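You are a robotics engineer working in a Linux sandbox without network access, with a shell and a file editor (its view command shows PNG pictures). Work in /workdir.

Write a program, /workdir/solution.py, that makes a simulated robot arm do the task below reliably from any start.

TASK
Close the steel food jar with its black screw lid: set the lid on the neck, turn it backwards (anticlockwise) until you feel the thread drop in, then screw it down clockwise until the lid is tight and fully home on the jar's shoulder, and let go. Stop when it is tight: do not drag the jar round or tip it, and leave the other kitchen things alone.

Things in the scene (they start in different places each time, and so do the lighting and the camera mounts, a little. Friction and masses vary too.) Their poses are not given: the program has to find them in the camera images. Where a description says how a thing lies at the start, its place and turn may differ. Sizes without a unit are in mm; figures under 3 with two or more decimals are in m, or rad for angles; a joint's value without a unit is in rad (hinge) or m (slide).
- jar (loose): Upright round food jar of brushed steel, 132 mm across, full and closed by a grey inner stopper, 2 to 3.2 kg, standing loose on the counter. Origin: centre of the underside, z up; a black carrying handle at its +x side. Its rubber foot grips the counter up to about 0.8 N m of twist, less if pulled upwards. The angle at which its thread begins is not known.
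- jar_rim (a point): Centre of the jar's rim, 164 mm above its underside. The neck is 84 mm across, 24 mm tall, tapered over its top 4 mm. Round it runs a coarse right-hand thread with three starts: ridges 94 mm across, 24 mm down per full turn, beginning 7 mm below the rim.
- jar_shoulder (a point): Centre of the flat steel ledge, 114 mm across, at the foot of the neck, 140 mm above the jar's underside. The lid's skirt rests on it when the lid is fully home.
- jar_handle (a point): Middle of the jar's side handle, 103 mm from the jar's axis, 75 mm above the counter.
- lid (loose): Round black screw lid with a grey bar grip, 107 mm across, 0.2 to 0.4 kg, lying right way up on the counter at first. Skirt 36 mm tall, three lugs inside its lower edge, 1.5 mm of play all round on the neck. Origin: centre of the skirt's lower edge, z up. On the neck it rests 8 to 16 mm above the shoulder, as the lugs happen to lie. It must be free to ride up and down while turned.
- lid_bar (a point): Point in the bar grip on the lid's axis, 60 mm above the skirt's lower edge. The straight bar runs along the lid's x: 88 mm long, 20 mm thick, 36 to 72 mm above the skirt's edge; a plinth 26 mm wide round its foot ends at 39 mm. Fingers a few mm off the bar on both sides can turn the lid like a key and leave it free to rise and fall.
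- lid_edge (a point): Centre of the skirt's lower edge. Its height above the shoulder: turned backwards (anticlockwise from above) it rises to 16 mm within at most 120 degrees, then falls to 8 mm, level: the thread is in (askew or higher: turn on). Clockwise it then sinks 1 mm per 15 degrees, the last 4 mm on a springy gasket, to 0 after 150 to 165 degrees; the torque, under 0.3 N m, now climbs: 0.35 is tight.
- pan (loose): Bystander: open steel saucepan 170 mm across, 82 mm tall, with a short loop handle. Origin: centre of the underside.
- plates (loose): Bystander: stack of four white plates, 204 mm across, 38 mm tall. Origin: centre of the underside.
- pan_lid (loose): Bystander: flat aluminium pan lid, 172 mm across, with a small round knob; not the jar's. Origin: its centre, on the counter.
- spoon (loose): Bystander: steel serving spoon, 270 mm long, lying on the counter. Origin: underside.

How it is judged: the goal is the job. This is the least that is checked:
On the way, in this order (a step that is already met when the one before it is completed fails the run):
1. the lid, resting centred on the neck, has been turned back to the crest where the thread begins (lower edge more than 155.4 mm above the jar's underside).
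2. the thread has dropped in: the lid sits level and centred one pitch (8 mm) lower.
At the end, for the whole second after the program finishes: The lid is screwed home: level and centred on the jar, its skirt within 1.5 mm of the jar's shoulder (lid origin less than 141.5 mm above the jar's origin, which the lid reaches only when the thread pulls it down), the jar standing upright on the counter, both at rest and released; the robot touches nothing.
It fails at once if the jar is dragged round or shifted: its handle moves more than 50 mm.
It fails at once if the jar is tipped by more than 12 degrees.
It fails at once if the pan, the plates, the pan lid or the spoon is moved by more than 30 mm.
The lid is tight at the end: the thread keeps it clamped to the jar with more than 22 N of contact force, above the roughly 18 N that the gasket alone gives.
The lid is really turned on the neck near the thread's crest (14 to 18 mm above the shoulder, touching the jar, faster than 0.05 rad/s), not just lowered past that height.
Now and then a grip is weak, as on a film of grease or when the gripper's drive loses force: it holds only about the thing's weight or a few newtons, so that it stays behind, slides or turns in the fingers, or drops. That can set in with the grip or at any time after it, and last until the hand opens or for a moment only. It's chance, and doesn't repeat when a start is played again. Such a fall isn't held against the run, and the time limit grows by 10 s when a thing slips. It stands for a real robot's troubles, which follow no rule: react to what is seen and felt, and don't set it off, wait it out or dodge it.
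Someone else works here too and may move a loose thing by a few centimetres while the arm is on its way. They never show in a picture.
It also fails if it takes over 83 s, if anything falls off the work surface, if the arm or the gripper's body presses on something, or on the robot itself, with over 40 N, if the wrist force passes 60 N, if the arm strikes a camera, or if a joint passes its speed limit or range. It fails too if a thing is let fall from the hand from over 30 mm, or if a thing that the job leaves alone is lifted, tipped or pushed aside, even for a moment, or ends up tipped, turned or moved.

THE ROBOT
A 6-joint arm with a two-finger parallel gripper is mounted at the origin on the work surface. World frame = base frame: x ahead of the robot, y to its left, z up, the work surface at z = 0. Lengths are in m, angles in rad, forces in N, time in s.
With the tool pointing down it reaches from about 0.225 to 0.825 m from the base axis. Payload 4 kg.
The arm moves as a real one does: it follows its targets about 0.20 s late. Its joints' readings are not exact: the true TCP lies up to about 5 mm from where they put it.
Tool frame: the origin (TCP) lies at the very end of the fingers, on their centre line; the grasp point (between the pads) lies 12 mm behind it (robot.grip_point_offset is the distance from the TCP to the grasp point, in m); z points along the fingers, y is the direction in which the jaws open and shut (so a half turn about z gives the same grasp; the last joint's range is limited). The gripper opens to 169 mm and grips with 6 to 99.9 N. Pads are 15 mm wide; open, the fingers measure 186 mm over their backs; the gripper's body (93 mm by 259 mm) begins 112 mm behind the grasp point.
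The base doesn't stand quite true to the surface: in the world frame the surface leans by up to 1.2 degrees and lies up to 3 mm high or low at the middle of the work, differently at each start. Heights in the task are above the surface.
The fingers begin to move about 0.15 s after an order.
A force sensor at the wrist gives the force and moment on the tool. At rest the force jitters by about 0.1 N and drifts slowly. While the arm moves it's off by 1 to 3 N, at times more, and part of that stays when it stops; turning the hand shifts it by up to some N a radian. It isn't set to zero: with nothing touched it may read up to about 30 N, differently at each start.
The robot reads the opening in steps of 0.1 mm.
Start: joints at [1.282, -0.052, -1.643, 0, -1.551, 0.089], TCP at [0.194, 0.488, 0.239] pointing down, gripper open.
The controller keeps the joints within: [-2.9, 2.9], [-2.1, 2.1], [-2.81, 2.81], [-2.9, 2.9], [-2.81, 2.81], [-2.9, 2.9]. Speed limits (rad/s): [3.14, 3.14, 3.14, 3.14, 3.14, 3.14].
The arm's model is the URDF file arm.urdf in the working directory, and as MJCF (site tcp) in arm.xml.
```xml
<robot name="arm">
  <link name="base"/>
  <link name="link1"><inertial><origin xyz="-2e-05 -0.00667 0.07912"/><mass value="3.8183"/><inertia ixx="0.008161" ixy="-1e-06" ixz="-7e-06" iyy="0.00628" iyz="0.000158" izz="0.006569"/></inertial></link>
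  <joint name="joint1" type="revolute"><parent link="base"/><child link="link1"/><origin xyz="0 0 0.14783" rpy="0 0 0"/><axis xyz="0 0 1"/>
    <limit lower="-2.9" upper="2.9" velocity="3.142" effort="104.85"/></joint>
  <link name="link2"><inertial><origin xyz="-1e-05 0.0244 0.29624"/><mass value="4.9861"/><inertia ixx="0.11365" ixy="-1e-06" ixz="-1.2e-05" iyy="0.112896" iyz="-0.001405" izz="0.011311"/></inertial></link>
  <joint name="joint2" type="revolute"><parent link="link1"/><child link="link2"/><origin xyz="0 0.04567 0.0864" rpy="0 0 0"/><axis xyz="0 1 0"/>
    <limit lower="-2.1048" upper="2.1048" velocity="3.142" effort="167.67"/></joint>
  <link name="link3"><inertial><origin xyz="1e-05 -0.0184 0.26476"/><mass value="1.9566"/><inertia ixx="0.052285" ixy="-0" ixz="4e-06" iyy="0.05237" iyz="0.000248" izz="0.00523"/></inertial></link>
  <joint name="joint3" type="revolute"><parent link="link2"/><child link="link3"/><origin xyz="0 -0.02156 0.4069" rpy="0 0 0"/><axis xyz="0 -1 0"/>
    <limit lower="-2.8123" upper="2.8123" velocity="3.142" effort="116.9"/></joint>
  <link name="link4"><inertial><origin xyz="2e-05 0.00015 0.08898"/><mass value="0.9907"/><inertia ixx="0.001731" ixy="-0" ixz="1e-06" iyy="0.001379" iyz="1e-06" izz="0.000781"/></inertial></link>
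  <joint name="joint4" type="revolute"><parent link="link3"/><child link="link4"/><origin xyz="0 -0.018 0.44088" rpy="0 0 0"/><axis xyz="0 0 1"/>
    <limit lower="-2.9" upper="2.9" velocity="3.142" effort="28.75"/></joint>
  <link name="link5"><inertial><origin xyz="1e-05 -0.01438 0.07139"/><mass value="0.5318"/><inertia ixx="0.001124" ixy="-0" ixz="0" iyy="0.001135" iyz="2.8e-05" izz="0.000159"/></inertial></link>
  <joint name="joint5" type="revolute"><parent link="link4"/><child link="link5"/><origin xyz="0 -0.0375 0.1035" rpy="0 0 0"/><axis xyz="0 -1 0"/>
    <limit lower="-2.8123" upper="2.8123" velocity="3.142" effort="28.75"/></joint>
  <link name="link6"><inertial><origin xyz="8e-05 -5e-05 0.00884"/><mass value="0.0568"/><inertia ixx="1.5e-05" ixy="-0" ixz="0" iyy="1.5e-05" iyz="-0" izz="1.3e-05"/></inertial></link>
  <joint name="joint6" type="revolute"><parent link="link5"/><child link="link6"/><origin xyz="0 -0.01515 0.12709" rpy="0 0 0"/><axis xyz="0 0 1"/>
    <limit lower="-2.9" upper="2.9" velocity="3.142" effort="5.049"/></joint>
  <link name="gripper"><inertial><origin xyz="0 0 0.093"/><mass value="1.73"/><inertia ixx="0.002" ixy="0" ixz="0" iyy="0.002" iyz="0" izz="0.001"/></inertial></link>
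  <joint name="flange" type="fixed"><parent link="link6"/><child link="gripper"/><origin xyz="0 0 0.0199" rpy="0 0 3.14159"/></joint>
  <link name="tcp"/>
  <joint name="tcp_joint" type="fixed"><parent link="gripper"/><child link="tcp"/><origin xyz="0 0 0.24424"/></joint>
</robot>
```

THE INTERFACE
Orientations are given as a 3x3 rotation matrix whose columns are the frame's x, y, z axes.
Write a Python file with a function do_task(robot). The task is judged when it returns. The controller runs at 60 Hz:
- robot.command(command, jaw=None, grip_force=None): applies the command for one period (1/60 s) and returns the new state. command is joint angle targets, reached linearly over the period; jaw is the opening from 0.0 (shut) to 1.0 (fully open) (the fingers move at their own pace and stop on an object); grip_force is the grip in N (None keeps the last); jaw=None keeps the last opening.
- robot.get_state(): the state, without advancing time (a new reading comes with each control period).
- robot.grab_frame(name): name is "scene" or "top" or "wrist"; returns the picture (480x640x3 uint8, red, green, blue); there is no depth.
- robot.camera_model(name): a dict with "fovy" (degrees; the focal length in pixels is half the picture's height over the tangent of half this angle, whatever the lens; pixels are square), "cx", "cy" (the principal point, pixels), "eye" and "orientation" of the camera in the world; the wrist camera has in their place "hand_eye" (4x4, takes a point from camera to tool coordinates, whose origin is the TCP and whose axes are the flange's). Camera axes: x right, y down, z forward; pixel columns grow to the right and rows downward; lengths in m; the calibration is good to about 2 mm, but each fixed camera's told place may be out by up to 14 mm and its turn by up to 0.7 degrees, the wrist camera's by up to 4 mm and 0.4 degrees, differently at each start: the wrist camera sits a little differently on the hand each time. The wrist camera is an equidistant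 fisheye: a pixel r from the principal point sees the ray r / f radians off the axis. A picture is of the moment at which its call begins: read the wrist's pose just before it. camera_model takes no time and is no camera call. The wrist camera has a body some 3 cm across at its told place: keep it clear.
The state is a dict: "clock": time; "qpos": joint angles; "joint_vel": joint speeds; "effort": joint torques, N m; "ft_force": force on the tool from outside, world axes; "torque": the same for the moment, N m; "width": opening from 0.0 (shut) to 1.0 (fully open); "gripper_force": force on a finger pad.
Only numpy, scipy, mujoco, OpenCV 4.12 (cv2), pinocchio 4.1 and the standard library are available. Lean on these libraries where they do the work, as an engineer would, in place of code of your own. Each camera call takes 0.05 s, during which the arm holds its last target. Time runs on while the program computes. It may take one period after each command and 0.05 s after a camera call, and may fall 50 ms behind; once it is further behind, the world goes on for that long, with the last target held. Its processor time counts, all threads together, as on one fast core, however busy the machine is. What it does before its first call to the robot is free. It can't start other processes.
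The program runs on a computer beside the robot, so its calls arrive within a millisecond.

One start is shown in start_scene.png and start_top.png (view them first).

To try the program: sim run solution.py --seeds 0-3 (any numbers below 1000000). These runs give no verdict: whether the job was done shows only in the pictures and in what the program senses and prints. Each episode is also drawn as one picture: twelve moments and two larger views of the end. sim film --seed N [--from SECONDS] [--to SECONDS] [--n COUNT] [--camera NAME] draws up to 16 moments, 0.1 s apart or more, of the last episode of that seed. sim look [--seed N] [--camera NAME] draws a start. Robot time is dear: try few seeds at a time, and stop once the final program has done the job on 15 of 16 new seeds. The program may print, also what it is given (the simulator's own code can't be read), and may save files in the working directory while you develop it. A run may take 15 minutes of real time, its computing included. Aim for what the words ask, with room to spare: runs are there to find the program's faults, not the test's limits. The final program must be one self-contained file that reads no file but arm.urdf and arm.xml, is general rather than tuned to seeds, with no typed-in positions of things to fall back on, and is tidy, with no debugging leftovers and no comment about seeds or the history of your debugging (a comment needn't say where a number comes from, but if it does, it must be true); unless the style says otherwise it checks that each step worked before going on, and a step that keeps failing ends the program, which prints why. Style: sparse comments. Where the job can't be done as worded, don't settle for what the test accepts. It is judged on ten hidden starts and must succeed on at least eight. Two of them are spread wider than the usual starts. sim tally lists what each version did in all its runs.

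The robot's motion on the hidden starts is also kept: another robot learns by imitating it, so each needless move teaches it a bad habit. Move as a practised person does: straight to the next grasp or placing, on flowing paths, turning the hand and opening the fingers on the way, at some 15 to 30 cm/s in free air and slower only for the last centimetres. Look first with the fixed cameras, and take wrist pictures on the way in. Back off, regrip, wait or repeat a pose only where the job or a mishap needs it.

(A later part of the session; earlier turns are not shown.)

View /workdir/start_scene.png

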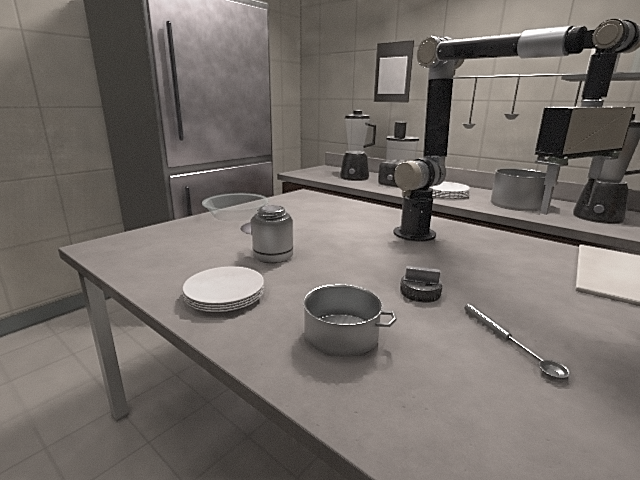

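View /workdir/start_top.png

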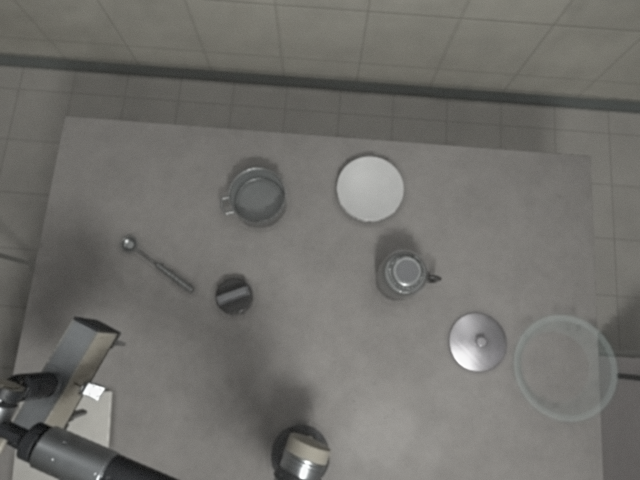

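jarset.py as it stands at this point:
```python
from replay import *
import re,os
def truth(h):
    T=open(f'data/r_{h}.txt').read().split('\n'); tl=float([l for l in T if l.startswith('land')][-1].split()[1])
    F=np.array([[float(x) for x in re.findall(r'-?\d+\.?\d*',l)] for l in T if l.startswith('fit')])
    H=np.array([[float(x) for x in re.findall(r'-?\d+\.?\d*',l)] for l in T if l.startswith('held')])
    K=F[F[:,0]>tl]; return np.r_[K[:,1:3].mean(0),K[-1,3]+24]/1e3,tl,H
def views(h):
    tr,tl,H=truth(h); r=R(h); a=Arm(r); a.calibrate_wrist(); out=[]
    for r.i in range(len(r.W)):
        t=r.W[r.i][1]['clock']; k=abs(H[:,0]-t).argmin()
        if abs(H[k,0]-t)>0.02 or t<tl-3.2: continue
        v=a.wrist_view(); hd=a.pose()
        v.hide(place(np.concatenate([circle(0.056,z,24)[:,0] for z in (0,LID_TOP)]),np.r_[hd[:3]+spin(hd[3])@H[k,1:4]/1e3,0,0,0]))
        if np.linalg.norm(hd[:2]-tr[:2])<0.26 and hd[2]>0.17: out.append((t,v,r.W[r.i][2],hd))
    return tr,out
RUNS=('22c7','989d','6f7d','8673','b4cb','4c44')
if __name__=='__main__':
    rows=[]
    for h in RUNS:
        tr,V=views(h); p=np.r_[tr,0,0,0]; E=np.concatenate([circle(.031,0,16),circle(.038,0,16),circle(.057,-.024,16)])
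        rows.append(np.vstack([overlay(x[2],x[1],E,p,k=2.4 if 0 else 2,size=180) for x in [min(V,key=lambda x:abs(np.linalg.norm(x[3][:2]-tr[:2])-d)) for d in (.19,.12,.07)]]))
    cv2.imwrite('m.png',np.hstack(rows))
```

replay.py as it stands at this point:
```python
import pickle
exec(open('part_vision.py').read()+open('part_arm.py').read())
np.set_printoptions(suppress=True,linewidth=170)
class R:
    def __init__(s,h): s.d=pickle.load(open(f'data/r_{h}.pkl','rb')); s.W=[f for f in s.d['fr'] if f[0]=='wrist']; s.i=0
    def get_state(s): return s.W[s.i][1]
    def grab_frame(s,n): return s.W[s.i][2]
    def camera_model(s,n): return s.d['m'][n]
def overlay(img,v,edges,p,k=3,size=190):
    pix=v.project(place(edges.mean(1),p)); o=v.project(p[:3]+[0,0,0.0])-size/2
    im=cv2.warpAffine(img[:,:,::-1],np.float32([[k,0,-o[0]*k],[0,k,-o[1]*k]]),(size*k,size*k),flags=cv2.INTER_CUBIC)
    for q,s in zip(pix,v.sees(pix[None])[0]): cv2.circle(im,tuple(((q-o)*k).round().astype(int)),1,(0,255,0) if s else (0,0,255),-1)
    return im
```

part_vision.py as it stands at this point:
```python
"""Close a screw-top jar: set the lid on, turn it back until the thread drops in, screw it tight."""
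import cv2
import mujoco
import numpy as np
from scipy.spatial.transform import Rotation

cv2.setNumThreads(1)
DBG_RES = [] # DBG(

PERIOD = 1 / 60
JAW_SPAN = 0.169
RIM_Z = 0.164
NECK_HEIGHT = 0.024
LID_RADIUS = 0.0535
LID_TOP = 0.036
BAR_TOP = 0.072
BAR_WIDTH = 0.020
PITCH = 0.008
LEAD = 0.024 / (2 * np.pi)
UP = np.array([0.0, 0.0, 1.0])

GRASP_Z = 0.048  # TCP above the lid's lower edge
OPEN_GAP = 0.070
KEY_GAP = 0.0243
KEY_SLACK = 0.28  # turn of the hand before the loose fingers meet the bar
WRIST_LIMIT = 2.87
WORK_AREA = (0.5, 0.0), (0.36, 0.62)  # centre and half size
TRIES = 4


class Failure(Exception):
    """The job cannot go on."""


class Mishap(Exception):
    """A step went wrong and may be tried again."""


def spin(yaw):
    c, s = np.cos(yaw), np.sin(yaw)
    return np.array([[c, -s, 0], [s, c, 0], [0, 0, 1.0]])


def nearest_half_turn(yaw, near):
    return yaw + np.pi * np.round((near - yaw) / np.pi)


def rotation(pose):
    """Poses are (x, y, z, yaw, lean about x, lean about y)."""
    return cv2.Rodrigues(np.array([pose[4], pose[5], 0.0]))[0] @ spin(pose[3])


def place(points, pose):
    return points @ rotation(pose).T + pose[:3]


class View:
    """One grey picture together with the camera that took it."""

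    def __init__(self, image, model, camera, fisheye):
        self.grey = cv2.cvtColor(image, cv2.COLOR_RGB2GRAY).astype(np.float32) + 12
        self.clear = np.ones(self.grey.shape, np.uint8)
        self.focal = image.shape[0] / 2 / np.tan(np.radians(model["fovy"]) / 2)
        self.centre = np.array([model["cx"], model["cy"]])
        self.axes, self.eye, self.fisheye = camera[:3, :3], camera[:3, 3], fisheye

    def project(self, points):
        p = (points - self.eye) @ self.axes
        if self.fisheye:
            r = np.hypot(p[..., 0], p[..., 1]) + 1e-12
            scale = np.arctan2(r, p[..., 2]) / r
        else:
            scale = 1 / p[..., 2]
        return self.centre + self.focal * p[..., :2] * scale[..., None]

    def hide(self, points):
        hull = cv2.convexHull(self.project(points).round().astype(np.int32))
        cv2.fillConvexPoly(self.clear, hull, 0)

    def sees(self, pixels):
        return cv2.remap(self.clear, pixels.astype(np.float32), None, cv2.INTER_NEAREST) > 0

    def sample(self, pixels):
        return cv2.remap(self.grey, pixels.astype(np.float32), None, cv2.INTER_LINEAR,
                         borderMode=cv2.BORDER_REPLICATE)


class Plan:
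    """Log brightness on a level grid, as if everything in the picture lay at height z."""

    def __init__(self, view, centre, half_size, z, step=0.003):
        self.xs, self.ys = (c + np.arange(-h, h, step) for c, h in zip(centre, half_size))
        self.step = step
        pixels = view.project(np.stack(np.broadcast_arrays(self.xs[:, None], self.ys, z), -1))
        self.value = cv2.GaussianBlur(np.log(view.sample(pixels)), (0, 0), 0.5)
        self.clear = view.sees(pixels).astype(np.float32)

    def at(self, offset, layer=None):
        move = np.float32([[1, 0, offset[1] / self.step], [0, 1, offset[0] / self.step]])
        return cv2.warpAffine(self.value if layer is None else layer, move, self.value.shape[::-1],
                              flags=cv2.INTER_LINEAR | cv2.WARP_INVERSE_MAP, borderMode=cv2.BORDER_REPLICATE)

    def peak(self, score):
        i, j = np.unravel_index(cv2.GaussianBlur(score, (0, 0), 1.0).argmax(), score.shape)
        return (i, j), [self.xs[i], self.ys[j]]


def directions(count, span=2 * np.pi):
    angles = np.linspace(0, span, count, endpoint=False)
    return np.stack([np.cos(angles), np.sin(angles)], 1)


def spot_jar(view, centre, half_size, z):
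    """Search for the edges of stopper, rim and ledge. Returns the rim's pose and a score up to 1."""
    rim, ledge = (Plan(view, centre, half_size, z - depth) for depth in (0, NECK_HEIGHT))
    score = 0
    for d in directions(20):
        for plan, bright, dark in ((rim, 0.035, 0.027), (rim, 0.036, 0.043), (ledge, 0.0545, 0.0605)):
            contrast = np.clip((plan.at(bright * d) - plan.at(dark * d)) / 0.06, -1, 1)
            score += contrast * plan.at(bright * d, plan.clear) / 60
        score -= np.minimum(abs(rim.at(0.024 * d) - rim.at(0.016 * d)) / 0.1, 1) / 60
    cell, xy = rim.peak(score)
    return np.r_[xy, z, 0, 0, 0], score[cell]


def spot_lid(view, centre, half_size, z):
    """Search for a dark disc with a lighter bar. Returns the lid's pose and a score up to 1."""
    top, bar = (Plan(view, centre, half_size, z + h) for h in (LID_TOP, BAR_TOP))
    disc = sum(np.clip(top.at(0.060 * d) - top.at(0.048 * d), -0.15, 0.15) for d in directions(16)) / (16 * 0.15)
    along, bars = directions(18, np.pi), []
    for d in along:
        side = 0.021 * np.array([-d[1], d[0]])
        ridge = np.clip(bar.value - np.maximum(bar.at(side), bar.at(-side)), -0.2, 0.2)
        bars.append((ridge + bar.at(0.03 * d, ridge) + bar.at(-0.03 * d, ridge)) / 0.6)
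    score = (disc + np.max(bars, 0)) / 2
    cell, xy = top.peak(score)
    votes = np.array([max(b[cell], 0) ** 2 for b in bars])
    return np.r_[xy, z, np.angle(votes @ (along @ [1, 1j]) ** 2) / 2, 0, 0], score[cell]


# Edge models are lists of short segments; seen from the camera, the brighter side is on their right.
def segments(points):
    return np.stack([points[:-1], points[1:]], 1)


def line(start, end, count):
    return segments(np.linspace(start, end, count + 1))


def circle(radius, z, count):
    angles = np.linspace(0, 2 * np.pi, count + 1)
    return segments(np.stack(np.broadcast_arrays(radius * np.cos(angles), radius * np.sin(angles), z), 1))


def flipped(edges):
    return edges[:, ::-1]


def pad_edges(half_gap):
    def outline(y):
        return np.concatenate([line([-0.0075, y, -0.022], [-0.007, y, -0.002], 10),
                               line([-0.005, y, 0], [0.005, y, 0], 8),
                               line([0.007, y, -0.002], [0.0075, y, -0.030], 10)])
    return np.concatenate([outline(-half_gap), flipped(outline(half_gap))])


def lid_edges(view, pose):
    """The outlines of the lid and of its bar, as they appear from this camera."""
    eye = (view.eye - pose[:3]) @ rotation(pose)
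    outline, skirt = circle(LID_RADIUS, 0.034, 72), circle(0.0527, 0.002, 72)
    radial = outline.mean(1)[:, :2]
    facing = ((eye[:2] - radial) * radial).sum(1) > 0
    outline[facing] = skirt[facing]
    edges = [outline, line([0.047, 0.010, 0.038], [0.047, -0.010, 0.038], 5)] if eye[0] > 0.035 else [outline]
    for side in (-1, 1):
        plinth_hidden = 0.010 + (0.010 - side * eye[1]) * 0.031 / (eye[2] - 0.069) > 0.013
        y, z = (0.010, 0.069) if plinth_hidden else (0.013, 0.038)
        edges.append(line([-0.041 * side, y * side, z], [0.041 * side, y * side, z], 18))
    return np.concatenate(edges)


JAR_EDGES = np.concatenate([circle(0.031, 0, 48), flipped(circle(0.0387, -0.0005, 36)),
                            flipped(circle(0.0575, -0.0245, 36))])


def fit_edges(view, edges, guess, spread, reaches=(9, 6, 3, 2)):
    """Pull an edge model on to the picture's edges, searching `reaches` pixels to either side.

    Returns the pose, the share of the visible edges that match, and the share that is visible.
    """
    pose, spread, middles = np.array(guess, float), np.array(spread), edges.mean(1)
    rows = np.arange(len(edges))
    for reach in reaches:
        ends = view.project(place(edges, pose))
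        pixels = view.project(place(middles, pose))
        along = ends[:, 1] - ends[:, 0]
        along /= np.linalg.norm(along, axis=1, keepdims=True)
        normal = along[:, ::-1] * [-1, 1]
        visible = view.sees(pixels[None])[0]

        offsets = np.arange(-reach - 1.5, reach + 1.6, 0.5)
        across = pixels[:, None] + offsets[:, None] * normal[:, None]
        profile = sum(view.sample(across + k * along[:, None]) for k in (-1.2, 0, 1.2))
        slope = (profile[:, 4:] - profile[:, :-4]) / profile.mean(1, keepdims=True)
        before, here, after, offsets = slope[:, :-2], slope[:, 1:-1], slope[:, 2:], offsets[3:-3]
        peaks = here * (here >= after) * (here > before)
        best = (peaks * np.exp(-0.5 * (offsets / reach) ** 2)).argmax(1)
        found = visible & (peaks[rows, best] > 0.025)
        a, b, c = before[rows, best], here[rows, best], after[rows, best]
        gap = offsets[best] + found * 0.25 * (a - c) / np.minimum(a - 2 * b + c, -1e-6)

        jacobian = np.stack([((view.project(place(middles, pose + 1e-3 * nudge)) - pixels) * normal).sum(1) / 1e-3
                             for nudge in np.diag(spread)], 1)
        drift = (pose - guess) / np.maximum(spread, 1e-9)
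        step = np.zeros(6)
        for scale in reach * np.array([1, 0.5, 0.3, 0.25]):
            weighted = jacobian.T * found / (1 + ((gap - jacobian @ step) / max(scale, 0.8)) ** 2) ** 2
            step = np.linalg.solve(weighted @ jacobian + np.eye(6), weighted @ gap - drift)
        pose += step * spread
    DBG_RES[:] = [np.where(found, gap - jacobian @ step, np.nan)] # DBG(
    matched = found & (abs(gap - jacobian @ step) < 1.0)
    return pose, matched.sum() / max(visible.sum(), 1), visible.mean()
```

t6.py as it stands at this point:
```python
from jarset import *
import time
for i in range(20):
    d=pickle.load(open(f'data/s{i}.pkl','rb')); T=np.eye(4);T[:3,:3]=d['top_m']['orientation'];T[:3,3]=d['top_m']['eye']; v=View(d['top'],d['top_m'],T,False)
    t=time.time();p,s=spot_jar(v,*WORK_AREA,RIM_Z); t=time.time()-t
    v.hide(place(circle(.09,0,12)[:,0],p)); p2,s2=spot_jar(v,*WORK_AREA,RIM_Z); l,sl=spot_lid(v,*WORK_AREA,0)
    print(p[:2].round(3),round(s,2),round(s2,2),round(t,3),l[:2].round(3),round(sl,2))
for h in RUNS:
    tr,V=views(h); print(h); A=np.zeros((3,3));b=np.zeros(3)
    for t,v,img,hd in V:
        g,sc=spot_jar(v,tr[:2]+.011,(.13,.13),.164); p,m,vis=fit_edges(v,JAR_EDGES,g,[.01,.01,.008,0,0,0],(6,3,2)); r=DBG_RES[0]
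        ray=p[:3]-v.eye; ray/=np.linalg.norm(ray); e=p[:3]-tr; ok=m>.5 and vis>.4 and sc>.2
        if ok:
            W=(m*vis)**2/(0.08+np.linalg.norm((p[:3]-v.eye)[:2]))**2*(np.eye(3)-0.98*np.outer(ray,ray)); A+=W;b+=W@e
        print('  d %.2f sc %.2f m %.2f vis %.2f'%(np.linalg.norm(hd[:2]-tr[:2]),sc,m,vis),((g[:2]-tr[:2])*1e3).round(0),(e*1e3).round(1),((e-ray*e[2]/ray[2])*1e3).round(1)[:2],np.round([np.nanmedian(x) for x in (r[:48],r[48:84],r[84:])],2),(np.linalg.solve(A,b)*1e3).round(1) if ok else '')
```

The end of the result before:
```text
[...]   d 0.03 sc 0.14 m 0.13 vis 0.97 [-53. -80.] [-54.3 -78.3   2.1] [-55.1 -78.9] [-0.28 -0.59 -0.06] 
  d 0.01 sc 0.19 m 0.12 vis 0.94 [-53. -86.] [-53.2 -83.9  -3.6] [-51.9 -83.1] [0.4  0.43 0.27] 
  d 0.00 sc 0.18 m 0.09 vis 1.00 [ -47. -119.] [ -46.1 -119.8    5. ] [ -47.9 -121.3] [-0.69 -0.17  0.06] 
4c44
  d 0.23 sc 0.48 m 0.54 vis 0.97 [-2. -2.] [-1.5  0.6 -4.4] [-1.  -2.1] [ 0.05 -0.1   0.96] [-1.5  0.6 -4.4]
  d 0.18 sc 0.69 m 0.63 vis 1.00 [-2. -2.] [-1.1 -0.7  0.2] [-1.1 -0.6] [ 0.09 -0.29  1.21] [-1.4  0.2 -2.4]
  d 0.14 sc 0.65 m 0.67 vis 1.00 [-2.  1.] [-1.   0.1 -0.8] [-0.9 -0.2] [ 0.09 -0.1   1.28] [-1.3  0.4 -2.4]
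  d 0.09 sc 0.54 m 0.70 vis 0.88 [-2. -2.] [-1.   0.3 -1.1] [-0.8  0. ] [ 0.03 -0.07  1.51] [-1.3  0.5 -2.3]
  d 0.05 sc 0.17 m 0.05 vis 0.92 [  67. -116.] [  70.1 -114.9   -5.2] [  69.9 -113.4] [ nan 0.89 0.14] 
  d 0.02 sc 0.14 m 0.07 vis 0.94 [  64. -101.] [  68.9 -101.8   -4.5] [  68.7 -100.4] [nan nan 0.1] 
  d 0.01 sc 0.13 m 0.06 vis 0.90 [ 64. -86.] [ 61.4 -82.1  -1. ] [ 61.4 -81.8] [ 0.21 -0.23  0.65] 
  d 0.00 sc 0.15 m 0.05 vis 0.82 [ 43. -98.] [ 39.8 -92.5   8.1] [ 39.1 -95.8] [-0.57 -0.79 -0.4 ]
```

```bash
cd /workdir; python - <<'E'
s=open('part_vision.py').read()
a=s.index('def spot_jar'); b=s.index('def spot_lid')
s=s[:a]+'''def spot_jar(view, centre, half_size, z, step):
    """Search for the round edges of stopper, rim and ledge, whichever side of them is brighter.

    Returns the rim's pose and a score up to 1.
    """
    reach = round(0.065 / step)
    dx, dy = step * np.mgrid[-reach:reach + 1, -reach:reach + 1]
    radial = np.exp(2j * np.arctan2(dy, dx))
    score = 0
    for depth, radii in ((0, (0.031, 0.039)), (NECK_HEIGHT, (0.0575,))):
        plan = Plan(view, centre, half_size, z - depth, step)
        slope = np.dot(np.dstack(np.gradient(plan.value)), [1, 1j])
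        grain = plan.clear * slope ** 2 / (abs(slope) ** 2 + 0.012 ** 2)
        rings = [np.exp(-0.5 * ((np.hypot(dx, dy) - r) / (0.7 * step)) ** 2) for r in radii]
        kernel = radial * sum(ring / ring.sum() for ring in rings) / 3
        for part in (np.real, np.imag):
            score += cv2.filter2D(part(grain), -1, part(kernel), borderType=cv2.BORDER_CONSTANT)
    cell, xy = plan.peak(score)
    return np.r_[xy, z, 0, 0, 0], score[cell]


'''+s[b:]
s=s.replace("def fit_edges(view, edges, guess, spread, reaches=(9, 6, 3, 2)):","def fit_edges(view, edges, guess, spread, reaches=(9, 6, 3, 2), either_side=False):")
s=s.replace("        before, here, after, offsets =","        slope = abs(slope) if either_side else slope\n        before, here, after, offsets =")
open('part_vision.py','w').write(s)
E
cat > t6.py <<'E'
from jarset import *
import time
for i in range(20):
    d=pickle.load(open(f'data/s{i}.pkl','rb')); T=np.eye(4);T[:3,:3]=d['top_m']['orientation'];T[:3,3]=d['top_m']['eye']; v=View(d['top'],d['top_m'],T,False)
    t=time.time();p,s=spot_jar(v,*WORK_AREA,RIM_Z,.003); t=time.time()-t
    v.hide(place(circle(.09,0,12)[:,0],p)); p2,s2=spot_jar(v,*WORK_AREA,RIM_Z,.003)
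    print(p[:2].round(3),round(s,2),round(s2,2),round(t,3))
E1=np.concatenate([circle(0.031, 0, 48), flipped(circle(0.0385, -0.0005, 36))])
for h in RUNS:
    tr,V=views(h); print(h); A=np.zeros((3,3,3));b=np.zeros((3,3))
    for t,v,img,hd in V:
        t0=time.time();g,sc=spot_jar(v,tr[:2]+.011,(.13,.13),.164,.0015); t0=time.time()-t0; out=''
        if np.linalg.norm(hd[:2]-tr[:2])<0.015: continue
        for k,(E,es) in enumerate(((E1,False),(E1,True),(JAR_EDGES,True))):
            p,m,vis=fit_edges(v,E,g,[.01,.01,.006,0,0,0],(4,3,2),es); r=DBG_RES[0]
            ray=p[:3]-v.eye; ray/=np.linalg.norm(ray); e=p[:3]-tr; ok=m>.4 and vis>.4 and sc>.2
            if ok:
                W=(m*vis)**2/(0.08+np.linalg.norm((p[:3]-v.eye)[:2]))**2*(np.eye(3)-0.98*np.outer(ray,ray)); A[k]+=W;b[k]+=W@e
            out+=' | m %.2f %s %s'%(m,(e*1e3).round(1),(np.linalg.solve(A[k],b[k])*1e3).round(1) if ok else '')
        print('  d %.2f sc %.2f vis %.2f %.3f'%(np.linalg.norm(hd[:2]-tr[:2]),sc,vis,t0),((g[:2]-tr[:2])*1e3).round(0),out)
E
python -W ignore t6.py
```

```text
[0.506 0.121] 0.74 0.41 0.039
[0.551 0.211] 0.76 0.53 0.036
[ 0.497 -0.098] 0.67 0.52 0.039
[ 0.485 -0.128] 0.78 0.52 0.04
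[0.626 0.226] 0.75 0.56 0.037
[ 0.425 -0.278] 0.64 0.44 0.037
[0.506 0.181] 0.73 0.49 0.036
[ 0.548 -0.224] 0.69 0.51 0.037
[0.368 0.232] 0.69 0.55 0.037
[0.464 0.13 ] 0.71 0.48 0.036
[ 0.524 -0.053] 0.71 0.46 0.035
[0.518 0.184] 0.76 0.59 0.036
[ 0.452 -0.26 ] 0.83 0.5 0.036
[ 0.473 -0.248] 0.77 0.47 0.036
[ 0.557 -0.074] 0.82 0.53 0.036
[0.461 0.238] 0.82 0.48 0.037
[ 0.587 -0.368] 0.78 0.6 0.037
[0.446 0.181] 0.66 0.44 0.036
[ 0.503 -0.092] 0.74 0.5 0.036
[ 0.554 -0.068] 0.69 0.57 0.037
22c7
  d 0.22 sc 0.49 vis 0.72 0.014 [1. 1.]  | m 0.77 [2.4 4.2 3.2] [2.4 4.2 3.2] | m 0.80 [3.3 6.1 6.6] [3.3 6.1 6.6] | m 0.72 [1.4 1.5 0.1] [1.4 1.5 0.1]
  d 0.18 sc 0.70 vis 0.95 0.012 [1. 1.]  | m 0.73 [1.9 2.7 2.7] [1.8 2.6 2. ] | m 0.74 [2.1 2.9 3.3] [2.1 3.4 3.5] | m 0.74 [1.1 1.3 0.2] [ 1.1  1.2 -0.1]
  d 0.13 sc 0.73 vis 0.95 0.013 [ 1. -0.]  | m 0.79 [1.1 1.6 1.3] [1.1 1.6 0.7] | m 0.79 [1.1 1.6 1.3] [1.3 1.9 1.4] | m 0.77 [0.9 1.1 0.8] [ 0.8  0.9 -0.2]
  d 0.08 sc 0.47 vis 0.66 0.013 [-0. -0.]  | m 0.79 [ 0.3  0.9 -0.4] [ 0.7  1.2 -0. ] | m 0.80 [ 0.2  0.8 -0.6] [0.8 1.3 0.4] | m 0.72 [ 0.2  0.7 -0.1] [ 0.6  0.8 -0.5]
  d 0.04 sc 0.25 vis 0.33 0.013 [-3. -2.]  | m 0.73 [-1.5  0.4 -3.2]  | m 0.68 [-1.4  0.4 -3. ]  | m 0.60 [-1.8  0.1 -1. ] 
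  d 0.02 sc 0.17 vis 0.38 0.013 [25. -8.]  | m 0.43 [26.6 -5.7 -0.8]  | m 0.68 [26.2 -7.  -0.1]  | m 0.52 [25.9 -7.  -1.6] 
989d
  d 0.24 sc 0.81 vis 1.00 0.013 [-2.  3.]  | m 0.92 [-1.3  4.5 -3.9] [-1.3  4.5 -3.9] | m 0.92 [-1.3  4.5 -3.9] [-1.3  4.5 -3.9] | m 0.88 [-1.   6.  -5.6] [-1.   6.  -5.6]
  d 0.20 sc 0.77 vis 1.00 0.012 [-2.  1.]  | m 0.90 [-1.2  3.8 -4.1] [-1.3  3.6 -3.2] | m 0.90 [-1.2  3.8 -4.1] [-1.3  3.6 -3.3] | m 0.86 [-0.8  6.  -7.7] [-0.9  5.2 -5.5]
  d 0.16 sc 0.79 vis 1.00 0.012 [-0.  1.]  | m 0.76 [-1.   1.6 -1.5] [-1.2  2.2 -1.7] | m 0.76 [-1.   1.6 -1.5] [-1.2  2.2 -1.7] | m 0.71 [-1.   1.8 -2. ] [-1.   2.8 -2.7]
  d 0.12 sc 0.85 vis 1.00 0.012 [-0.  1.]  | m 0.85 [-0.5  0.5  0.6] [-0.9  1.1 -0.2] | m 0.85 [-0.5  0.5  0.7] [-0.9  1.1 -0.2] | m 0.80 [-0.7  0.9 -0.7] [-0.8  1.4 -0.8]
  d 0.07 sc 0.55 vis 0.71 0.012 [-0.  1.]  | m 0.80 [-0.3  0.1  2.1] [-0.8  0.7  0.4] | m 0.82 [-0.3 -0.   2.4] [-0.8  0.6  0.5] | m 0.79 [-0.4  0.2  1.3] [-0.7  0.8  0.1]
  d 0.04 sc 0.38 vis 0.43 0.013 [-0.  1.]  | m 0.81 [ 0.1 -0.1  2.8]  | m 0.81 [ 0.1 -0.1  2.8]  | m 0.79 [-0.6  0.8 -3. ] [-0.7  0.8 -0. ]
  d 0.02 sc 0.27 vis 1.00 0.013 [141. -48.]  | m 0.13 [141.4 -48.9   0.7]  | m 0.36 [139.1 -48.    6.3]  | m 0.32 [140.8 -48.5   0.1] 
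6f7d
  d 0.21 sc 0.57 vis 1.00 0.013 [6. 7.]  | m 0.39 [ 5.6  9.3 10.2]  | m 0.52 [ 7.2 11.8 16.8] [ 7.2 11.8 16.8] | m 0.47 [ 6.8 10.8 15.1] [ 6.8 10.8 15.1]
  d 0.18 sc 0.58 vis 1.00 0.013 [4. 7.]  | m 0.38 [ 5.1  8.1 10.2]  | m 0.56 [ 5.1  7.4 11.1] [ 6.   8.9 13.3] | m 0.55 [4.7 7.3 9.6] [ 5.6  8.6 12.1]
  d 0.14 sc 0.60 vis 1.00 0.013 [3. 6.]  | m 0.62 [0.8 2.4 6.4] [0.8 2.4 6.4] | m 0.68 [ 1.2  1.4 -0.2] [3.7 4.7 7.2] | m 0.67 [ 0.2 -0.2 -3.3] [2.8 3.3 4.5]
  d 0.10 sc 0.51 vis 0.88 0.013 [1. 3.]  | m 0.70 [0.3 1.  3.8] [0.4 1.3 4.3] | m 0.73 [0.3 0.9 3.7] [1.8 1.9 3.7] | m 0.58 [0.4 1.  3.8] [1.8 1.8 2.5]
  d 0.06 sc 0.34 vis 0.50 0.012 [1. 3.]  | m 0.75 [0.6 1.6 5.4] [0.5 1.4 4.7] | m 0.88 [0.5 1.6 5.2] [1.5 1.8 3.5] | m 0.70 [-0.1  0.7  0.7] [1.4 1.4 1.9]
  d 0.03 sc 0.18 vis 0.47 0.013 [21. -9.]  | m 0.33 [18.7 -9.   8.3]  | m 0.54 [22.3 -9.2  6.2]  | m 0.40 [22.1 -9.7  6.7] 
8673
  d 0.23 sc 0.68 vis 1.00 0.013 [-2. -0.]  | m 0.64 [-0.7 -1.   3.2] [-0.7 -1.   3.2] | m 0.76 [-0.9 -1.5  4.1] [-0.9 -1.5  4.1] | m 0.75 [-0.6 -0.2  1.9] [-0.6 -0.2  1.9]
  d 0.19 sc 0.74 vis 1.00 0.013 [-0. -0.]  | m 0.69 [-0.3 -0.2  2.3] [-0.4 -0.3  2.2] | m 0.70 [-0.5 -0.5  2.9] [-0.6 -0.6  3. ] | m 0.72 [-0.3  0.3  0.9] [-0.4  0.2  1.3]
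  d 0.14 sc 0.76 vis 1.00 0.013 [-0.  1.]  | m 0.75 [-0.2  0.2  1.3] [-0.3  0.1  1.6] | m 0.75 [-0.2  0.2  1.3] [-0.3 -0.   1.9] | m 0.77 [-0.2  0.4  0.9] [-0.3  0.4  1. ]
  d 0.10 sc 0.70 vis 0.94 0.013 [-0.  1.]  | m 0.81 [-0.1  0.6  0.1] [-0.1  0.4  0.9] | m 0.81 [-0.1  0.6  0.1] [-0.2  0.4  1. ] | m 0.81 [-0.2  0.6 -0.1] [-0.2  0.5  0.6]
  d 0.05 sc 0.43 vis 0.56 0.013 [-0.  1.]  | m 0.87 [-0.1  0.5 -0.9] [-0.1  0.5  0.7] | m 0.87 [-0.1  0.5 -0.9] [-0.1  0.4  0.8] | m 0.81 [-0.1  0.2  1.8] [-0.2  0.4  0.8]
  d 0.02 sc 0.24 vis 1.00 0.013 [141. -27.]  | m 0.18 [139.8 -25.7  -0.2]  | m 0.26 [138.1 -27.1   2.8]  | m 0.27 [137.9 -26.4   4.4] 
b4cb
  d 0.25 sc 0.14 vis 0.66 0.013 [54. 88.]  | m 0.33 [51.7 89.5  7.2]  | m 0.46 [52.2 87.3  4.2]  | m 0.39 [53.2 87.6  5.8] 
  d 0.21 sc 0.44 vis 0.68 0.013 [1. 6.]  | m 0.64 [-0.4 -0.1 -2.4] [-0.4 -0.1 -2.4] | m 0.72 [-0.3 -0.1 -2.1] [-0.3 -0.1 -2.1] | m 0.71 [-1.7 -0.5 -3.2] [-1.7 -0.5 -3.2]
  d 0.18 sc 0.74 vis 1.00 0.013 [3. 4.]  | m 0.57 [-0.5 -0.1 -2.9] [-0.4 -0.  -2.5] | m 0.58 [-0.5 -0.2 -3.1] [-0.4 -0.  -2.4] | m 0.63 [-2.4 -1.8 -7.1] [-1.9 -1.1 -5.1]
  d 0.14 sc 0.72 vis 1.00 0.013 [1. 4.]  | m 0.61 [-0.5  0.1 -3.1] [-0.3  0.2 -2.4] | m 0.62 [-0.5  0.2 -3. ] [-0.3  0.2 -2.2] | m 0.58 [-0.8 -0.  -3.9] [-1.2 -0.3 -3.9]
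  d 0.10 sc 0.64 vis 0.89 0.013 [1. 3.]  | m 0.69 [-0.4  0.5 -2.7] [-0.2  0.5 -2. ] | m 0.69 [-0.4  0.5 -2.7] [-0.2  0.5 -1.9] | m 0.63 [-0.4  0.5 -2.7] [-0.7  0.3 -2.8]
  d 0.07 sc 0.46 vis 0.59 0.013 [1. 3.]  | m 0.68 [ 0.1  1.2 -0.5] [-0.   0.8 -1.4] | m 0.68 [ 0.1  1.2 -0.5] [ 0.   0.8 -1.3] | m 0.63 [ 0.   1.7 -0.5] [-0.3  0.9 -1.7]
  d 0.03 sc 0.21 vis 0.39 0.013 [ 6. -6.]  | m 0.39 [ 7.4 -6.9  4.7]  | m 0.42 [ 5.5 -7.   4.7]  | m 0.43 [ 6.3 -4.3  4.8] 
4c44
  d 0.23 sc 0.66 vis 0.97 0.014 [-2.  1.]  | m 0.60 [-1.3 -1.  -1.4] [-1.3 -1.  -1.4] | m 0.67 [-1.  -3.8  4.3] [-1.  -3.8  4.3] | m 0.72 [-1.2 -1.3  0.6] [-1.2 -1.3  0.6]
  d 0.18 sc 0.78 vis 1.00 0.012 [-2.  1.]  | m 0.82 [-0.9 -2.3  3.5] [-1.2 -1.6  1.2] | m 0.82 [-0.9 -2.3  3.3] [-1.1 -2.3  2.9] | m 0.81 [-1.2 -0.5  0.1] [-1.3 -0.6 -0.1]
  d 0.14 sc 0.80 vis 1.00 0.012 [-2.  1.]  | m 0.85 [-0.8 -0.8  1.5] [-1.2 -0.7  0.3] | m 0.86 [-0.8 -0.8  1.6] [-1.1 -1.   1.1] | m 0.83 [-1.  -0.  -0.1] [-1.2 -0.  -0.8]
  d 0.09 sc 0.71 vis 0.88 0.012 [-2.  1.]  | m 0.87 [-0.9  0.1 -0.2] [-1.2 -0.  -0.8] | m 0.87 [-0.9  0.1 -0.2] [-1.1 -0.2 -0.2] | m 0.87 [-1.   0.3 -0.8] [-1.2  0.3 -1.2]
  d 0.05 sc 0.39 vis 0.51 0.012 [-0.  1.]  | m 0.80 [-1.   0.3 -0.8] [-1.2  0.1 -0.9] | m 0.80 [-1.   0.3 -0.8] [-1.2 -0.1 -0.5] | m 0.70 [-1.4  0.9 -4.8] [-1.2  0.4 -1.6]
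  d 0.02 sc 0.20 vis 0.43 0.013 [15. 12.]  | m 0.37 [16.3 10.7 -4.4]  | m 0.53 [14.4  9.7 -4.6]  | m 0.38 [13.9 10.2 -5.8]
```

```bash
cd /workdir; python - <<'E'
s=open('part_vision.py').read()
a=s.index('class Plan'); b=s.index('# Edge models')
s=s[:a]+'''class Plan:
    """Log brightness on a level grid, as if everything in the picture lay at height z."""

    def __init__(self, view, centre, half_size, z, step):
        self.xs, self.ys = (c + np.arange(-h, h, step) for c, h in zip(centre, half_size))
        self.step = step
        pixels = view.project(np.stack(np.broadcast_arrays(self.xs[:, None], self.ys, z), -1))
        self.value = cv2.GaussianBlur(np.log(view.sample(pixels)), (0, 0), 0.5)
        self.clear = view.sees(pixels)

    def shifted(self, layer, offset):
        move = np.float32([[1, 0, offset[1] / self.step], [0, 1, offset[0] / self.step]])
        return cv2.warpAffine(layer, move, layer.shape[::-1], flags=cv2.INTER_LINEAR | cv2.WARP_INVERSE_MAP,
                              borderMode=cv2.BORDER_REPLICATE)

    def ring_score(self, radius, brighter_outside):
        """Up to 1 where a circular edge is centred; glare can swap its sides, so that costs only a part."""
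        reach = round(radius / self.step) + 3
        dx, dy = np.mgrid[-reach:reach + 1, -reach:reach + 1]
        ring = np.exp(-(np.hypot(dx, dy) - radius / self.step) ** 2)
        outward = np.exp(1j * np.arctan2(dy, dx)) * (1 if brighter_outside else -1)
        slope = np.dstack(np.gradient(self.value)) @ [1, 1j]
        slope *= self.clear / np.hypot(abs(slope), 0.012)
        return sum(cv2.filter2D(part(slope ** power), -1, part(outward ** power) * ring * share / ring.sum(),
                                borderType=cv2.BORDER_CONSTANT)
                   for power, share in ((1, 0.4), (2, 0.6)) for part in (np.real, np.imag))

    def peak(self, score):
        i, j = np.unravel_index(cv2.GaussianBlur(score, (0, 0), 1.0).argmax(), score.shape)
        return (i, j), [self.xs[i], self.ys[j]]


def spot_jar(view, centre, half_size, z, step):
    """Search for the edges of stopper, rim and ledge. Returns the rim's pose and a score up to 1."""
    rim, ledge = (Plan(view, centre, half_size, z - depth, step) for depth in (0, NECK_HEIGHT))
    score = (rim.ring_score(0.031, True) + rim.ring_score(0.039, False) + ledge.ring_score(0.0575, False)) / 3
    cell, xy = rim.peak(score)
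    return np.r_[xy, z, 0, 0, 0], score[cell]


def spot_lid(view, centre, half_size, z):
    """Search for a dark disc with a lighter bar. Returns the lid's pose and a score up to 1."""
    top, bar = (Plan(view, centre, half_size, z + height, 0.003) for height in (0.03, BAR_TOP))
    yaws, bars = np.linspace(0, np.pi, 18, endpoint=False), []
    for yaw in yaws:
        along, across = spin(yaw)[:2, :2].T
        beside = np.maximum(*(bar.shifted(bar.value, k * across) for k in (-0.021, 0.021)))
        ridge = np.clip((bar.value - beside) / 0.2, -1, 1)
        bars.append(sum(bar.shifted(ridge, k * along) for k in (-0.03, 0, 0.03)) / 3)
    score = 0.65 * top.ring_score(LID_RADIUS, True) + 0.35 * np.max(bars, 0)
    cell, xy = top.peak(score)
    votes = np.array([max(layer[cell], 0) ** 2 for layer in bars])
    return np.r_[xy, z, np.angle(votes @ np.exp(2j * yaws)) / 2, 0, 0], score[cell]


'''+s[b:]
s=s.replace(", either_side=False","").replace("        slope = abs(slope) if either_side else slope\n","")
s=s.replace("flipped(circle(0.0387, -0.0005, 36)),\n                            flipped(circle(0.0575, -0.0245, 36))])","flipped(circle(0.0385, -0.0005, 36))])")
open('part_vision.py','w').write(s)
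E
cat > t6.py <<'E'
from jarset import *
import time
for i in range(20):
    d=pickle.load(open(f'data/s{i}.pkl','rb')); T=np.eye(4);T[:3,:3]=d['top_m']['orientation'];T[:3,3]=d['top_m']['eye']; v=View(d['top'],d['top_m'],T,False)
    t=time.time();p,s=spot_jar(v,*WORK_AREA,RIM_Z,.003); l,sl=spot_lid(v,*WORK_AREA,0);t=time.time()-t
    v.hide(place(circle(.09,0,12)[:,0],p)); p2,s2=spot_jar(v,*WORK_AREA,RIM_Z,.003); v.clear[:]=1; v.hide(place(circle(.09,0,12)[:,0],l));l2,sl2=spot_lid(v,*WORK_AREA,0)
    print(p[:2].round(3),round(s,2),round(s2,2),round(t,3),l[[0,1,3]].round(3),round(sl,2),round(sl2,2),l2[:2].round(2))
for h in RUNS:
    tr,V=views(h); print(h)
    for t,v,img,hd in V:
        t0=time.time();g,sc=spot_jar(v,tr[:2]+.011,(.12,.12),.164,.0015); t0=time.time()-t0
        p,m,vis=fit_edges(v,JAR_EDGES,g,[.01,.01,.006,0,0,0],(4,3,2))
        print('  d %.2f sc %.2f vis %.2f m %.2f %.3f'%(np.linalg.norm(hd[:2]-tr[:2]),sc,vis,m,t0),((p[:3]-tr)*1e3).round(1))
E
python -W ignore t6.py
```

```text
[0.506 0.121] 0.69 0.32 0.154 [ 0.485 -0.233 -1.252] 0.86 0.47 [0.49 0.12]
[0.551 0.211] 0.77 0.37 0.138 [ 0.428 -0.071 -0.047] 0.93 0.43 [0.6  0.25]
[ 0.494 -0.098] 0.62 0.34 0.14 [ 0.485  0.121 -0.532] 0.88 0.43 [ 0.5  -0.08]
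[ 0.485 -0.128] 0.73 0.39 0.141 [0.581 0.28  0.395] 0.84 0.49 [ 0.46 -0.12]
[0.626 0.223] 0.71 0.43 0.139 [ 0.416 -0.206 -0.158] 0.84 0.41 [0.59 0.21]
[ 0.425 -0.275] 0.64 0.4 0.138 [0.56  0.118 1.562] 0.82 0.53 [ 0.42 -0.26]
[0.506 0.181] 0.65 0.4 0.143 [ 0.485 -0.206 -1.277] 0.88 0.45 [0.49 0.17]
[ 0.548 -0.224] 0.63 0.39 0.14 [ 0.494  0.253 -0.619] 0.82 0.43 [ 0.58 -0.25]
[0.368 0.229] 0.71 0.45 0.139 [ 0.449 -0.308  1.462] 0.77 0.47 [0.37 0.21]
[0.464 0.13 ] 0.69 0.4 0.138 [ 0.416 -0.158 -1.384] 0.85 0.44 [0.33 0.39]
[ 0.521 -0.053] 0.71 0.43 0.137 [ 0.434  0.139 -1.241] 0.74 0.46 [ 0.55 -0.04]
[0.518 0.184] 0.73 0.43 0.136 [ 0.422 -0.191 -0.693] 0.83 0.45 [0.57 0.19]
[ 0.452 -0.26 ] 0.83 0.42 0.14 [0.494 0.337 0.183] 0.88 0.47 [ 0.47 -0.32]
[ 0.473 -0.245] 0.76 0.37 0.134 [ 0.545  0.322 -1.105] 0.68 0.49 [ 0.49 -0.3 ]
[ 0.557 -0.074] 0.81 0.42 0.143 [0.608 0.253 0.558] 0.68 0.51 [ 0.57 -0.1 ]
[0.461 0.238] 0.82 0.44 0.141 [ 0.428 -0.203  0.023] 0.81 0.41 [0.44 0.24]
[ 0.587 -0.365] 0.71 0.48 0.135 [ 0.374  0.235 -0.788] 0.91 0.44 [0.79 0.23]
[0.446 0.184] 0.62 0.33 0.135 [ 0.398 -0.089  0.966] 0.92 0.42 [0.43 0.2 ]
[ 0.503 -0.092] 0.68 0.42 0.136 [ 0.485  0.208 -0.585] 0.91 0.47 [ 0.49 -0.07]
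[ 0.554 -0.071] 0.72 0.47 0.135 [ 0.485  0.313 -0.107] 0.87 0.44 [ 0.54 -0.07]
22c7
  d 0.22 sc 0.42 vis 0.73 m 0.74 0.026 [ 1.3  2.2 -0.5]
  d 0.18 sc 0.60 vis 1.00 m 0.73 0.023 [1.9 2.7 2.7]
  d 0.13 sc 0.65 vis 1.00 m 0.79 0.023 [1.1 1.6 1.3]
  d 0.08 sc 0.40 vis 0.67 m 0.79 0.023 [ 0.3  0.9 -0.4]
  d 0.04 sc 0.21 vis 0.26 m 0.91 0.023 [ 1.4  1.4 -0.7]
  d 0.02 sc 0.09 vis 1.00 m 0.11 0.023 [122.3  13.2   0.7]
  d 0.01 sc 0.09 vis 1.00 m 0.10 0.023 [119.9  10.8  -1.9]
989d
  d 0.24 sc 0.78 vis 1.00 m 0.92 0.023 [-1.3  4.5 -3.9]
  d 0.20 sc 0.71 vis 1.00 m 0.90 0.023 [-1.2  3.8 -4.1]
  d 0.16 sc 0.73 vis 1.00 m 0.76 0.023 [-1.   1.6 -1.5]
  d 0.12 sc 0.72 vis 1.00 m 0.86 0.023 [-0.5  0.5  0.6]
  d 0.07 sc 0.50 vis 0.71 m 0.82 0.023 [-0.3 -0.   2.3]
  d 0.04 sc 0.34 vis 0.38 m 0.81 0.023 [ 0.2 -0.1  2.8]
  d 0.02 sc 0.12 vis 0.37 m 0.39 0.023 [17.5  9.1 -0.1]
  d 0.00 sc 0.08 vis 0.27 m 0.43 0.023 [19.1 14.8 -0.5]
  d 0.00 sc 0.08 vis 1.00 m 0.19 0.023 [121.  -58.6  -3.5]
6f7d
  d 0.21 sc 0.39 vis 1.00 m 0.37 0.023 [ 5.7 10.7 10.8]
  d 0.18 sc 0.43 vis 1.00 m 0.43 0.023 [ 5.1 14.4 17.1]
  d 0.14 sc 0.45 vis 1.00 m 0.62 0.023 [0.8 2.3 6.3]
  d 0.10 sc 0.44 vis 0.94 m 0.70 0.023 [0.3 1.  3.8]
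  d 0.06 sc 0.31 vis 0.48 m 0.75 0.023 [0.6 1.6 5.4]
  d 0.03 sc 0.11 vis 0.35 m 0.55 0.023 [18.  -3.9  6.3]
  d 0.01 sc 0.08 vis 1.00 m 0.08 0.023 [ 67.1 -72.4   6.9]
  d 0.00 sc 0.09 vis 1.00 m 0.08 0.023 [ 68.6 -71.9   8. ]
8673
  d 0.23 sc 0.54 vis 1.00 m 0.65 0.023 [-0.5 -0.4  1.9]
  d 0.19 sc 0.62 vis 1.00 m 0.69 0.023 [-0.3 -0.2  2.3]
  d 0.14 sc 0.64 vis 1.00 m 0.75 0.023 [-0.2  0.2  1.4]
  d 0.10 sc 0.60 vis 1.00 m 0.81 0.023 [-0.1  0.6  0.1]
  d 0.05 sc 0.36 vis 0.54 m 0.84 0.023 [-0.1  0.6 -1.4]
  d 0.02 sc 0.14 vis 0.14 m 0.67 0.023 [-0.5  3.8  0.1]
  d 0.01 sc 0.11 vis 0.43 m 0.44 0.023 [29.6 12.2  0.1]
  d 0.00 sc 0.11 vis 0.35 m 0.41 0.023 [29.8 11.4  0.2]
b4cb
  d 0.25 sc 0.13 vis 0.33 m 0.43 0.023 [25.  23.1  4.7]
  d 0.21 sc 0.43 vis 0.69 m 0.66 0.023 [-0.4 -0.2 -2.5]
  d 0.18 sc 0.62 vis 1.00 m 0.57 0.023 [-0.5 -0.2 -3. ]
  d 0.14 sc 0.56 vis 1.00 m 0.61 0.023 [-0.5  0.1 -3.1]
  d 0.10 sc 0.47 vis 0.95 m 0.69 0.023 [-0.4  0.5 -2.7]
  d 0.07 sc 0.36 vis 0.60 m 0.68 0.023 [ 0.1  1.3 -0.4]
  d 0.03 sc 0.15 vis 0.23 m 0.53 0.023 [-1.7  1.   4.8]
  d 0.01 sc 0.15 vis 0.98 m 0.12 0.023 [-47.8 -80.2   3.2]
  d 0.00 sc 0.12 vis 0.95 m 0.12 0.023 [-43.4 -88.9   3.3]
4c44
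  d 0.23 sc 0.53 vis 1.00 m 0.60 0.023 [-1.3 -1.3 -0.9]
  d 0.18 sc 0.67 vis 1.00 m 0.82 0.023 [-0.9 -2.3  3.5]
  d 0.14 sc 0.70 vis 1.00 m 0.85 0.023 [-0.8 -0.8  1.5]
  d 0.09 sc 0.62 vis 0.93 m 0.86 0.023 [-0.9  0.1 -0.1]
  d 0.05 sc 0.36 vis 0.48 m 0.80 0.023 [-0.9  0.2 -0.7]
  d 0.02 sc 0.12 vis 0.31 m 0.35 0.023 [-0.4 12.5 -0.9]
  d 0.01 sc 0.09 vis 0.88 m 0.08 0.023 [ 60.3 -76.5  -3.4]
  d 0.00 sc 0.08 vis 1.00 m 0.07 0.023 [62.4 93.8 -4.6]
```

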